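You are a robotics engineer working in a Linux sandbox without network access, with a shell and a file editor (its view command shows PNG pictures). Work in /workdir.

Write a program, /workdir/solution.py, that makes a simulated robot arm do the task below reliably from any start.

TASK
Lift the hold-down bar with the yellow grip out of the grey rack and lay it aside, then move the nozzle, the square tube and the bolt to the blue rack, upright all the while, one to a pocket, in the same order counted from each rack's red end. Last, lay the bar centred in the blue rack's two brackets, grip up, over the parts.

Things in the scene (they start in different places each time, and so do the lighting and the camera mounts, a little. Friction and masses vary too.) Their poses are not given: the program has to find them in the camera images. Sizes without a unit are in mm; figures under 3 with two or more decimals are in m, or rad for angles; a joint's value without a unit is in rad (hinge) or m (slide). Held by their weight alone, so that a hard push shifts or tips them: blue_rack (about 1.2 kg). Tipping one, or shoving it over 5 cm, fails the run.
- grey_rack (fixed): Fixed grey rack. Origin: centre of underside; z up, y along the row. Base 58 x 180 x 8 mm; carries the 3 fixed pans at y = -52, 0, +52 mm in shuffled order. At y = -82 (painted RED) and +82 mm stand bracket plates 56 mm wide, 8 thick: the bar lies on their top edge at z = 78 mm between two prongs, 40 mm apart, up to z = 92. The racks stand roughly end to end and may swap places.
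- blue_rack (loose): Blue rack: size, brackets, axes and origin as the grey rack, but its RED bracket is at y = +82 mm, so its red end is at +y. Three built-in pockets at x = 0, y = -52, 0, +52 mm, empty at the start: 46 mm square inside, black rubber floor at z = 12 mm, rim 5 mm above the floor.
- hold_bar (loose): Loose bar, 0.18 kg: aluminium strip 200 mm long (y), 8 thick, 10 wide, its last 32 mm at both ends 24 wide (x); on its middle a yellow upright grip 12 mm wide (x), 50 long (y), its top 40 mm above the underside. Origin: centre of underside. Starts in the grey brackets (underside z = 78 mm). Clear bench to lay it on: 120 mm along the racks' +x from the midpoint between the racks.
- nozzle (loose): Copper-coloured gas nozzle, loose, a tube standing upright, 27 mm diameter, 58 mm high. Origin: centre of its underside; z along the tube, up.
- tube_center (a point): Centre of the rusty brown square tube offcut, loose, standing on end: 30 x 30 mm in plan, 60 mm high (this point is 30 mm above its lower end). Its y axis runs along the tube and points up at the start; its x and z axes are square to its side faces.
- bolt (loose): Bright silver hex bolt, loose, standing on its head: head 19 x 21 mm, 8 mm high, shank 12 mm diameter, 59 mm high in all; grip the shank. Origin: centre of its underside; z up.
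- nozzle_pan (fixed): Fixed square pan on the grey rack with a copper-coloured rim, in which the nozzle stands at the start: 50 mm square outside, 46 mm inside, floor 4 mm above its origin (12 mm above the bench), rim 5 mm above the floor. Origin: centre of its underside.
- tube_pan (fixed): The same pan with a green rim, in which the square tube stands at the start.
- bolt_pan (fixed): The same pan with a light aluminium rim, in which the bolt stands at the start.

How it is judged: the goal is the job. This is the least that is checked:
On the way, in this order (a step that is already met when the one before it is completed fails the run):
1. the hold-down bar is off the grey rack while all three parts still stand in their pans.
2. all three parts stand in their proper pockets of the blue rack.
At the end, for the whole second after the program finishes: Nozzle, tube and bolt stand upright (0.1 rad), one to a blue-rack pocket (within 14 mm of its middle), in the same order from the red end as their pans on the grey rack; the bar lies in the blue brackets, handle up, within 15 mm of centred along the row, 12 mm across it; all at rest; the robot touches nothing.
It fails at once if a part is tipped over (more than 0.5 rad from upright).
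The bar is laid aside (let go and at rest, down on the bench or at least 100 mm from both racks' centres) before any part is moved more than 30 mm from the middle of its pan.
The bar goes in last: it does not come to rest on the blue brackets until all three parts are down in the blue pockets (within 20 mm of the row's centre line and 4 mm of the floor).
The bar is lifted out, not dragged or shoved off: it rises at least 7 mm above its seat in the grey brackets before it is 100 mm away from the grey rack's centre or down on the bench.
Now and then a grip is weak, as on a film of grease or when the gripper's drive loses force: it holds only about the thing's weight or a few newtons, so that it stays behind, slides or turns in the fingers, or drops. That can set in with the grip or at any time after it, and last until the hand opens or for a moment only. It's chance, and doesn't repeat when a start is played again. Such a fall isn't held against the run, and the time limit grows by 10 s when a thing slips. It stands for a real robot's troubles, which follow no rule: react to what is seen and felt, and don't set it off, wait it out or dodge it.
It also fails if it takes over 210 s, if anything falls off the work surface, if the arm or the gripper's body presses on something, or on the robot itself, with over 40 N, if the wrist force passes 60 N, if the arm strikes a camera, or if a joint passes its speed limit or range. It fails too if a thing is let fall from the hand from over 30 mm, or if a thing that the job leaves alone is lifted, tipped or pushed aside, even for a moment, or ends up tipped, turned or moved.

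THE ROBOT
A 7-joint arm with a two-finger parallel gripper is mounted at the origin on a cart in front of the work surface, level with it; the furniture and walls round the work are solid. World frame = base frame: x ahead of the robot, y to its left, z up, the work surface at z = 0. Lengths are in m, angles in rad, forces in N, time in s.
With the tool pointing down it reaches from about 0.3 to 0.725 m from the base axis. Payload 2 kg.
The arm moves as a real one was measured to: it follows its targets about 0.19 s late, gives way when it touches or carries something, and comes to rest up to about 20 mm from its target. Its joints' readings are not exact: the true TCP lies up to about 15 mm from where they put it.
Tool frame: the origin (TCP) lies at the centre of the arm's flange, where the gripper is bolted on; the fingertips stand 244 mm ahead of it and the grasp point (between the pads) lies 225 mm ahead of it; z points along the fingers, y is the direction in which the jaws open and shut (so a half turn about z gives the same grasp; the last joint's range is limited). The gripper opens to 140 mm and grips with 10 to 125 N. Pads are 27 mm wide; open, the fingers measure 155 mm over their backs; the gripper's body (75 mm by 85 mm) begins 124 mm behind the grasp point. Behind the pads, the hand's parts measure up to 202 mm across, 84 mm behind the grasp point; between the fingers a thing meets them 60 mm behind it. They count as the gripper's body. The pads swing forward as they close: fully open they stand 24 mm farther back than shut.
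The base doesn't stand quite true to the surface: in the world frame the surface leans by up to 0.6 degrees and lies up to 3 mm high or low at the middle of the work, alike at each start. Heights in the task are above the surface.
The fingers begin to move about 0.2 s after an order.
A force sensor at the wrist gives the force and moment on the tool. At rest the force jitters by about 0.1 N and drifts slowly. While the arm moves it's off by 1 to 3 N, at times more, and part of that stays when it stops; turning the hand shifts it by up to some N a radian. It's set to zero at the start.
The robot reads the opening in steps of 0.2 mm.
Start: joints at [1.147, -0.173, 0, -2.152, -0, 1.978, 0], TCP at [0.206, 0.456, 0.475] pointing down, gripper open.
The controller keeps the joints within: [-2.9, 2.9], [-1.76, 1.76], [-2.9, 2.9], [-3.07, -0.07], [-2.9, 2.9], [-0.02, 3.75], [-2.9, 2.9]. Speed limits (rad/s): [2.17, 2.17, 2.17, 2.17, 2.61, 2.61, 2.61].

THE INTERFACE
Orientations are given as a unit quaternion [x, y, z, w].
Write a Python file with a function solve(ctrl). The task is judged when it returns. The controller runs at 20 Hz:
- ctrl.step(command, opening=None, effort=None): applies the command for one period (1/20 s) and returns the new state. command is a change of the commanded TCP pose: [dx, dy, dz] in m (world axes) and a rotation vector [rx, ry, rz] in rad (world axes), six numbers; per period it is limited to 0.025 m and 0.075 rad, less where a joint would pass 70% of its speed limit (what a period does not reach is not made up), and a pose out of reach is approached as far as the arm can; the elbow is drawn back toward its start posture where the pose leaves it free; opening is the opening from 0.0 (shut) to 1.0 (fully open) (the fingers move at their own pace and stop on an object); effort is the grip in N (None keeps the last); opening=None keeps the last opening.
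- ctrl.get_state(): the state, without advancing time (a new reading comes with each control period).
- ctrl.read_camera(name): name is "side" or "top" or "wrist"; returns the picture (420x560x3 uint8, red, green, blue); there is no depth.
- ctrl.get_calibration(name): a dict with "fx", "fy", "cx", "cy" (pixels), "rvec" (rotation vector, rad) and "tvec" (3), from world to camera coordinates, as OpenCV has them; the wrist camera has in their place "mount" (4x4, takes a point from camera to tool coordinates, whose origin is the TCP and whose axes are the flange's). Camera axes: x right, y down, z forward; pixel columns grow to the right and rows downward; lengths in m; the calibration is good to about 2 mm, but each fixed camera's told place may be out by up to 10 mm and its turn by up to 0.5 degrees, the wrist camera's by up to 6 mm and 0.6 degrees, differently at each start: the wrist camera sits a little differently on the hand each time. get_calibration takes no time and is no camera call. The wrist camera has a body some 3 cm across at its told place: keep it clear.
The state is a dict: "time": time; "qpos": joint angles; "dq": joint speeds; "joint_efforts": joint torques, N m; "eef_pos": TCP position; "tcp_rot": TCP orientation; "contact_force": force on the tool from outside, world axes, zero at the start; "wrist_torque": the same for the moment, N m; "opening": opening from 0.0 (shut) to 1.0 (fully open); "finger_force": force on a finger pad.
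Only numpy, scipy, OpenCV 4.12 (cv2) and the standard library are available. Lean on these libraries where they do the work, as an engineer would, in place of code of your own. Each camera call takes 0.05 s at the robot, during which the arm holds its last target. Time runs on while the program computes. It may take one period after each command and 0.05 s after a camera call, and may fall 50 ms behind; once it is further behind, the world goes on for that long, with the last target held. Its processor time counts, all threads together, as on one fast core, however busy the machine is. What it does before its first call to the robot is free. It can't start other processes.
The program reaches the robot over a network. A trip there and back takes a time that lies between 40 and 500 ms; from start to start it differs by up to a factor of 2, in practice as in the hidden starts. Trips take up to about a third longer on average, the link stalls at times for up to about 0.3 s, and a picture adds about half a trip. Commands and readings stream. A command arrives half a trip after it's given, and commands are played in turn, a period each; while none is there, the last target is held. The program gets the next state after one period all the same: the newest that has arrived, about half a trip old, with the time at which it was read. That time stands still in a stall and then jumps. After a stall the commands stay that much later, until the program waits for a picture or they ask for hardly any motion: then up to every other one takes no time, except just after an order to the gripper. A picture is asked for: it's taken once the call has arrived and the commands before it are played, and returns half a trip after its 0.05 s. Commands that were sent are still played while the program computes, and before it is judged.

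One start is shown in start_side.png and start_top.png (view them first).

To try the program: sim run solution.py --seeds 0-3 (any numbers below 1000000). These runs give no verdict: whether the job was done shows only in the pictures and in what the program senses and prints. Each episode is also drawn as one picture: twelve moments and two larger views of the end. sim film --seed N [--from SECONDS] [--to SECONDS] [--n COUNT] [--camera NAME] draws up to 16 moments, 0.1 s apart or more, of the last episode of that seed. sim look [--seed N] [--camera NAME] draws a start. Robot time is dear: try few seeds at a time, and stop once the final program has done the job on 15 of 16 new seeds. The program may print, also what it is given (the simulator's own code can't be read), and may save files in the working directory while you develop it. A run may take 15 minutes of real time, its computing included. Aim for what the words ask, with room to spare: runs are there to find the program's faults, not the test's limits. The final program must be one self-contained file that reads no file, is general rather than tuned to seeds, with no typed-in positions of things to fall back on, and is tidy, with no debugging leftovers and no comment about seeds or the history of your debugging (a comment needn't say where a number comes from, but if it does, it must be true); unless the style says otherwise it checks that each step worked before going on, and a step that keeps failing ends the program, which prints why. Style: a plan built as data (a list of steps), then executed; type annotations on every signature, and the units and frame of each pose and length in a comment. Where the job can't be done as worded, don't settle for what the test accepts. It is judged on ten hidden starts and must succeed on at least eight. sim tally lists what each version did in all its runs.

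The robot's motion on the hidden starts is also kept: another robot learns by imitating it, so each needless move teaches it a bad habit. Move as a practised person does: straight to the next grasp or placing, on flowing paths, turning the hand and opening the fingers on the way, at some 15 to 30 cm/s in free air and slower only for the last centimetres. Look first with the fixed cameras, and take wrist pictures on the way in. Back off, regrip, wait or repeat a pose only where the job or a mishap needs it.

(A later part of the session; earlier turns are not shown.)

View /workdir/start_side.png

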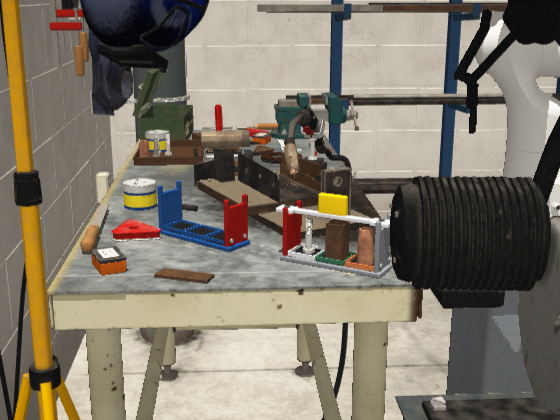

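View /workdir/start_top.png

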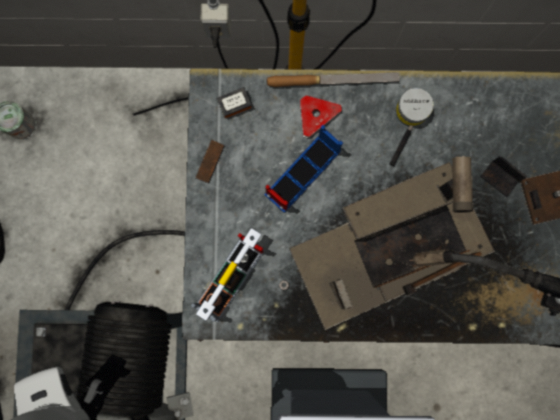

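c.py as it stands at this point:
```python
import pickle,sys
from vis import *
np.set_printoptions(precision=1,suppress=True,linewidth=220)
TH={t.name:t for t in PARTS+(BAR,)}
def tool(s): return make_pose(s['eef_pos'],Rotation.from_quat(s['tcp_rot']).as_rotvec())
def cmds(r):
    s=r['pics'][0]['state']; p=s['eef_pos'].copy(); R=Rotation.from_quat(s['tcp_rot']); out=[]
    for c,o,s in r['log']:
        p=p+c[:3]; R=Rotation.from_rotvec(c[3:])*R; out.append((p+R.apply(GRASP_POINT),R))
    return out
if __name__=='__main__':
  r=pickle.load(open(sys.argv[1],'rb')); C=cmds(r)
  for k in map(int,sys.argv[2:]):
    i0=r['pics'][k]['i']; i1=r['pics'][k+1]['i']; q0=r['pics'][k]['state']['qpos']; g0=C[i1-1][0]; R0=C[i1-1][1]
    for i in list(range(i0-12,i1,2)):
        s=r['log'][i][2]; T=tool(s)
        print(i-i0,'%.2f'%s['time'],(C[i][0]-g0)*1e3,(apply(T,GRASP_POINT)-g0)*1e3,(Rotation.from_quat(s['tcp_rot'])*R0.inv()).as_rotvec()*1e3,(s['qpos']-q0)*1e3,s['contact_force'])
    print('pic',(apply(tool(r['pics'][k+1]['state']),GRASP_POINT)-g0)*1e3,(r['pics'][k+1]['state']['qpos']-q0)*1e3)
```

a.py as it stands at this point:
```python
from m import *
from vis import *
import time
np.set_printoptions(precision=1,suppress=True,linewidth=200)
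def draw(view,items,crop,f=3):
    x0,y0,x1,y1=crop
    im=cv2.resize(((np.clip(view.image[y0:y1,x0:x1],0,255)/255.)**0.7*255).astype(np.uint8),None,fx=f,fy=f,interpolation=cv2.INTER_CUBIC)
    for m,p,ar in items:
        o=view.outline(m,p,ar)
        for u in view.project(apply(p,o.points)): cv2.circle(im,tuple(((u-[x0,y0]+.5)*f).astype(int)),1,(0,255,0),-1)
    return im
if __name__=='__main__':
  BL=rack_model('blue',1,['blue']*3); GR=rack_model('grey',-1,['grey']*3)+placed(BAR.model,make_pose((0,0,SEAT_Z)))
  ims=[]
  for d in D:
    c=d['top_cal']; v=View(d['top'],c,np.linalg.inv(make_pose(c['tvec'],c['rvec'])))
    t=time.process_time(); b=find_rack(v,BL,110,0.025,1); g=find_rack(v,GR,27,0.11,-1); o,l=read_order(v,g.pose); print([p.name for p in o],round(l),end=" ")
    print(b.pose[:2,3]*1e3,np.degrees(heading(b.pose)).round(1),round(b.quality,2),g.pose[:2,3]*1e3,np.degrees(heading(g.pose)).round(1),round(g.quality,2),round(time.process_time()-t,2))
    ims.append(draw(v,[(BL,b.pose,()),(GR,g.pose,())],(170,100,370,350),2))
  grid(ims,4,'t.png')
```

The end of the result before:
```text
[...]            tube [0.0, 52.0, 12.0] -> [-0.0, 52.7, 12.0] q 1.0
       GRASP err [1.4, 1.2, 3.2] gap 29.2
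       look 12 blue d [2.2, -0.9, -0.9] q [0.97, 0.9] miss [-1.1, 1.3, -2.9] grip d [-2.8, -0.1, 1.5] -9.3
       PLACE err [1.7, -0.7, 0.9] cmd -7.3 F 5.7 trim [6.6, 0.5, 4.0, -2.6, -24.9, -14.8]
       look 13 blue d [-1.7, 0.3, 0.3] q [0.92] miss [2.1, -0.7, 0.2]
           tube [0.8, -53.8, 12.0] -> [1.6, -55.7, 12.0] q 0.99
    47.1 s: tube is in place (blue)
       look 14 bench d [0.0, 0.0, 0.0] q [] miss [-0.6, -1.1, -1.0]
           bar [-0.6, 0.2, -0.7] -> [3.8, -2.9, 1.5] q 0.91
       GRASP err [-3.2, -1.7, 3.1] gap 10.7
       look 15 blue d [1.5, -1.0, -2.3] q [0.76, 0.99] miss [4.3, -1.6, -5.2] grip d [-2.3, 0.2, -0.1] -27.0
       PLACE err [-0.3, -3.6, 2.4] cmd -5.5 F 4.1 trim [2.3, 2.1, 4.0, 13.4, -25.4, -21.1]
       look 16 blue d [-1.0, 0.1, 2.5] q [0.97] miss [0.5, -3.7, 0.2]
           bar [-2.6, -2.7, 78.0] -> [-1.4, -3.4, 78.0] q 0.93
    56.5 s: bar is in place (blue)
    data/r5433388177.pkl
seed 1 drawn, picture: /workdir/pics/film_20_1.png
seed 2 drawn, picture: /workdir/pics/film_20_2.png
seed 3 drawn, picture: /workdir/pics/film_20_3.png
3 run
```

```bash
cd /workdir; cat > e.py <<'E'
from c import *
from a import draw,grid
ims=[]
for f in sys.argv[1:]:
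  r=pickle.load(open(f,'rb')); lens=r['cal']['wrist']; C=cmds(r)
  for k,p in enumerate(r['pics'][1:],1):
    if not p['held']: continue
    T=tool(p['state']); gap=p['state']['opening']*.14; th=TH[p['held'][0]]
    v=View(p['im'],lens,T@p['mount'],placed(pad_model(gap),T))
    if th is not BAR:
        fit=v.refine(th.model,T@p['held'][2],(),(1.5e-3,3e-3,1e-3,.01,0,0),reaches=(2.5,1.5)); print(th.name,fit.quality,(np.linalg.inv(T)@fit.pose-p['held'][2])[:3,3]*1e3)
        ims.append(draw(v,[(th.model,fit.pose,())],(230,205,300,305),4))
    i0,i1=p['i'],r['pics'][k+1]['i']
    if i1-i0<70 and not r['pics'][k+1]['held']:
      z=np.array([apply(tool(l[2]),GRASP_POINT)[2] for l in r['log'][i0:i1]]); F=np.array([l[2]['contact_force'][2] for l in r['log'][i0:i1]])
      print(' c',np.array([c[0][2]-z[-1] for c in C[i0:i1:2]])*1e3);print(' z',(z-z[-1])[::2]*1e3); print(' F',(F-F[0])[::2])
grid(ims,7,'w.png')
E
cat src/[1-4]_*.py > vis.py; python3 e.py data/r5461648431.pkl data/r5438450152.pkl data/r5433388177.pkl
```

View /workdir/w.png

```text
 c [29.1 29.1 29.  28.2 25.9 22.  17.2 12.1  7.7  4.8  3.5  3.3  3.3  3.1  2.6  3.9  3.9  3.9  3.9]
 z [18.9 18.9 18.9 18.9 19.  19.3 19.9 20.2 20.3 19.4 17.  12.4  7.4  2.9 -0.1 -0.   0.   0.   0. ]
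 F [ 0.  -0.2 -0.2 -0.2 -0.3 -0.2 -0.2 -0.1  0.1  0.1  0.3 -0.1  0.2 -0.4 15.5  0.1  0.1  0.2  0.5]
nozzle 0.9565217391304348 [-1.2 -0.2  0.2]
nozzle 0.9148936170212766 [-0.3 -0.3 -0.3]
 c [ 27.3  27.3  27.2  26.5  24.2  20.3  15.4  10.4   6.1   3.1   1.8   1.6   1.6   1.4   0.9   0.2  -1.   -2.4  -4.   -5.8  -7.5  -9.3 -10.8   4.    4.    4.    4. ]
 z [22.  22.1 22.1 22.1 22.1 22.5 23.1 23.6 23.8 23.  20.4 15.3  9.9  5.6  2.3  1.   0.9  0.9  0.9  0.9  0.5  0.1  0.1 -0.  -0.1 -0.2 -0.2]
 F [ 0.   0.2  0.   0.1  0.  -0.3  0.  -0.2 -0.2  0.1 -0.1 -0.5 -0.5 -0.1  0.1 -0.1 -0.1  0.1 -0.  -0.2 -0.   2.8  3.   4.9  6.2  7.5  8.9]
tube 0.9682539682539683 [-1.   0.1  0.4]
 c [26.1 25.3 23.1 19.3 14.5  9.5  5.3  2.4  1.1  1.   0.9  0.7  0.3 -0.5 -1.6 -3.   4.   4.   4.   4. ]
 z [18.8 18.8 18.8 18.9 18.9 18.9 19.1 18.8 16.9 12.3  7.6  2.6  0.1  0.1  0.1  0.   0.   0.   0.   0. ]
 F [ 0.  -0.1  0.   0.  -0.   0.  -0.2  0.3  0.7  0.6 -0.1 -0.2  3.6  3.1  3.3  3.8  3.9  3.7  3.7  4. ]
bolt 0.7222222222222222 [-2.   0.1 -0. ]
 c [23.8 23.8 23.7 22.9 20.5 16.4 11.2  5.9  1.3 -1.8 -3.2 -3.4 -3.4 -3.6  3.9  3.9  3.9  3.9]
 z [17.8 17.8 17.8 17.8 17.8 17.8 17.8 17.8 17.3 15.9 13.3  9.3  4.8 -0.2 -0.1 -0.1 -0.1  0. ]
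 F [ 0.   0.1  0.1  0.2  0.3 -0.1  0.3  0.2  0.1  0.2  0.3  0.5  0.5 14.5  6.8  7.4  7.6  3.6]
bolt 0.9 [ 0.5 -0.   0.2]
 c [25.9 25.1 22.8 18.8 13.7  8.5  4.1  1.1 -0.3 -0.5 -0.5 -0.7 -1.2  3.8  3.8  3.8  3.8]
 z [18.9 18.9 18.9 18.9 18.9 19.  19.2 19.  17.3 12.9  7.6  2.7 -0.2  0.  -0.  -0.   0. ]
 F [ 0.   0.2  0.3  0.3  0.3  0.2  0.2  0.5  0.9  0.7  0.8  0.1 13.3  3.5  3.5  3.4  3.6]
 c [ 30.9  30.   27.4  23.   17.4  11.6   6.6   3.3   1.8   1.6   1.5   1.3   0.9   0.1  -1.   -2.4  -4.1  -5.8  -7.6  -9.4 -10.9 -12.2   3.9   3.9   3.9   3.9]
 z [21.2 21.9 22.3 22.4 22.4 22.2 20.9 18.1 14.2 10.6  6.3  2.8  0.2  0.2  0.2  0.3  0.3  0.2  0.1 -0.  -0.1 -0.1 -0.1 -0.1 -0.1  0. ]
 F [ 0.  -0.2 -0.1 -0.1 -0.3 -0.1  0.1  0.5  0.3  0.2  0.2 -0.1  1.6  1.8  1.5  1.1  1.3  1.3  2.   3.6  4.3  5.4  6.7  8.   8.9  3.2]
 c [ 24.5  24.5  24.5  23.7  21.3  17.4  12.6   7.8   3.8   1.3   0.5   0.4   0.3  -0.   -0.6  -1.6  -2.9  -4.4  -6.1  -7.9  -9.7 -11.3 -12.8 -13.9   4.2   4.2   4.2   4.2]
 z [14.  14.  14.1 14.  14.  14.  14.1 14.4 14.7 15.1 15.1 14.2 11.5  7.2  2.3  0.5  0.4  0.4  0.4  0.4  0.4  0.4  0.3  0.2  0.1  0.1  0.   0. ]
 F [ 0.   0.2  0.3  0.3  0.4  0.1  0.2 -0.2  0.6  0.   0.2  0.1  0.6  0.2  0.   2.8  3.1  3.1  3.3  3.4  3.4  3.7  4.5  5.1  5.8  6.9  8.2  9.1]
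tube 0.9807692307692307 [-0.4  0.   0.7]
tube 1.0 [ 0.2 -0.1  0.2]
 c [23.5 23.5 23.4 22.6 20.1 16.  10.8  5.4  0.8 -2.4 -3.8 -4.  -4.  -4.2 -4.7 -5.4 -6.6  4.   4.   4.   4. ]
 z [13.8 13.8 13.8 13.8 13.8 13.8 13.8 14.1 14.6 14.9 14.5 12.9 10.   6.2  0.9  0.1  0.   0.   0.   0.   0. ]
 F [0.  0.1 0.4 0.1 0.1 0.2 0.2 0.5 0.4 0.4 0.2 0.2 0.4 0.8 0.3 7.2 7.8 8.  8.2 8.3 8.5]
nozzle 1.0 [-2.   0.2 -0.5]
 c [24.7 23.9 21.7 17.9 13.1  8.1  3.9  1.  -0.3 -0.5 -0.5 -0.7 -1.2 -2.  -3.1 -4.5 -6.1  4.1  4.1  4.1  4.1]
 z [16.6 16.6 16.6 16.6 16.6 16.6 16.6 16.5 16.5 16.5 16.2 14.1  9.9  4.8  0.3  0.1  0.1  0.1  0.1  0.   0. ]
 F [ 0.   0.  -0.1  0.2  0.2  0.1  0.3  0.1  0.1  0.3  0.3  0.5  0.   0.4  3.5  5.4  5.8  6.5  6.5  7.   7.3]
bolt 0.96 [-1.7  0.1  0.4]
 c [ 27.2  27.2  27.2  26.3  23.8  19.7  14.8  10.1   6.5   4.5   4.1   4.    3.8   3.4   2.6   1.4   0.   -1.6  -3.3  -5.1  -6.9  -8.4  -9.7 -10.8 -11.4 -11.8 -11.9   4.1   4.1   4.1   4.1]
 z [18.6 18.6 18.6 18.6 18.6 18.6 18.6 18.5 18.4 18.4 18.3 18.2 17.  13.2  8.4  4.2  1.9  1.4  1.4  1.3  1.3  1.   0.3  0.2  0.2  0.2  0.1  0.1  0.   0.  -0. ]
 F [ 0.  -0.  -0.1 -0.   0.1 -0.  -0.1  0.1  0.1  0.2 -0.1 -0.1  0.2  0.3 -0.1 -0.1 -0.2 -0.   0.1 -0.1  0.1  0.3  2.8  3.3  3.9  4.6  5.5  6.2  7.1  7.4  8.1]
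 c [ 31.6  31.6  31.5  30.6  27.8  23.1  17.1  11.    5.7   2.1   0.5   0.3   0.3   0.1  -0.4  -1.2  -2.3  -3.7  -5.3  -7.1  -8.9 -10.6 -12.2   4.2   4.2   4.2   4.2]
 z [24.  24.  24.  24.  24.  24.  24.  24.1 24.2 24.2 23.8 21.8 18.  11.6  5.   0.1  0.2  0.2  0.2  0.2  0.2  0.2  0.2  0.1  0.1  0.1  0. ]
 F [ 0.  -0.   0.   0.1  0.2  0.1  0.2  0.  -0.3 -0.5  0.1  0.3  0.6  0.4 -0.3  1.9  4.6  2.5  3.2  2.9  2.9  3.6  4.4  5.5  6.6  7.9  9.2]
 c [25.1 25.1 25.1 24.3 21.8 17.8 12.7  7.4  2.9 -0.1 -1.5 -1.7 -1.7 -1.9 -2.4 -3.2  4.   4.   4.   4. ]
 z [14.5 14.5 14.5 14.5 14.5 14.5 14.6 15.1 15.7 16.  15.9 14.5 11.9  7.6  2.8 -0.  -0.  -0.  -0.  -0. ]
 F [ 0.   0.1 -0.1  0.  -0.   0.1 -0.2 -0.  -0.2 -0.3 -0.3  0.5  0.1 -0.2  0.2  5.5  5.8  5.5  5.3  5.4]
nozzle 1.0 [-2.2 -0.2  0.1]
nozzle 0.9787234042553191 [-0.2 -0.2 -0.2]
 c [22.8 22.8 22.7 21.9 19.6 15.7 10.9  6.1  2.  -0.6 -1.5 -1.6 -1.7 -2.  -2.7 -3.6 -4.9  4.   4.   4.   4. ]
 z [17.9 17.9 17.9 17.9 17.9 17.9 18.  18.5 19.1 19.6 19.7 18.7 15.8 10.6  6.3  1.3 -0.   0.   0.   0.   0. ]
 F [ 0.   0.1  0.2  0.1  0.1  0.3  0.2  0.1 -0.4  0.3  0.   0.2  0.6  0.4 -0.4 -0.5  6.2  6.4  6.5  6.5  6.4]
bolt 0.7 [-2.3  0.5  0.1]
 c [23.8 21.7 17.2 12.7 10.6 10.5 10.4 10.1  9.4  8.5  7.2  5.7  4.   2.2  0.4 -1.2 -2.7 -3.9 -4.7 -5.2 -5.5 -5.5 -5.5  4.   4.   4.   4. ]
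 z [18.9 18.9 18.9 18.9 18.9 18.9 18.9 19.  18.7 16.3 13.2 10.9  9.9  9.8  9.8  9.5  8.8  7.4  5.8  3.8  2.1  0.3  0.   0.   0.   0.  -0. ]
 F [ 0.   0.  -0.  -0.  -0.   0.1 -0.   0.   0.2  0.1 -0.1 -0.3 -0.   0.2  0.1  0.1  0.1  0.5  0.6  0.4  0.5  0.3  6.5  6.6  6.6  6.5  6.8]
tube 0.9038461538461539 [-3.2  0.1  0.1]
 c [24.7 24.7 24.6 23.8 21.5 17.7 12.8  7.8  3.5  0.5 -0.8 -0.9 -1.  -1.2 -1.6 -2.4 -3.5  4.   4.   4.   4. ]
 z [17.7 17.7 17.7 17.7 17.7 17.7 17.7 17.8 17.8 17.9 18.  17.3 14.2 10.1  4.7  0.5  0.  -0.   0.  -0.  -0. ]
 F [ 0.  -0.   0.  -0.2 -0.1 -0.1  0.  -0.3  0.  -0.3 -0.3  0.1  0.4 -0.1  0.1 -0.3  7.8  7.3  7.5  7.7  7.7]
 c [25.9 25.  22.5 18.2 12.8  7.2  2.4 -0.8 -2.2 -2.4 -2.5 -2.7 -3.1 -3.9  3.9  3.9  3.9  3.9]
 z [16.8 16.9 16.9 16.9 16.9 16.9 16.9 17.  16.  13.2  9.7  6.2  2.6 -0.1 -0.   0.  -0.   0. ]
 F [ 0.   0.2  0.2  0.2  0.3  0.1  0.2  0.2  0.2  0.3 -0.3 -0.5 -0.   5.3  5.   5.1  4.9  5. ]
```

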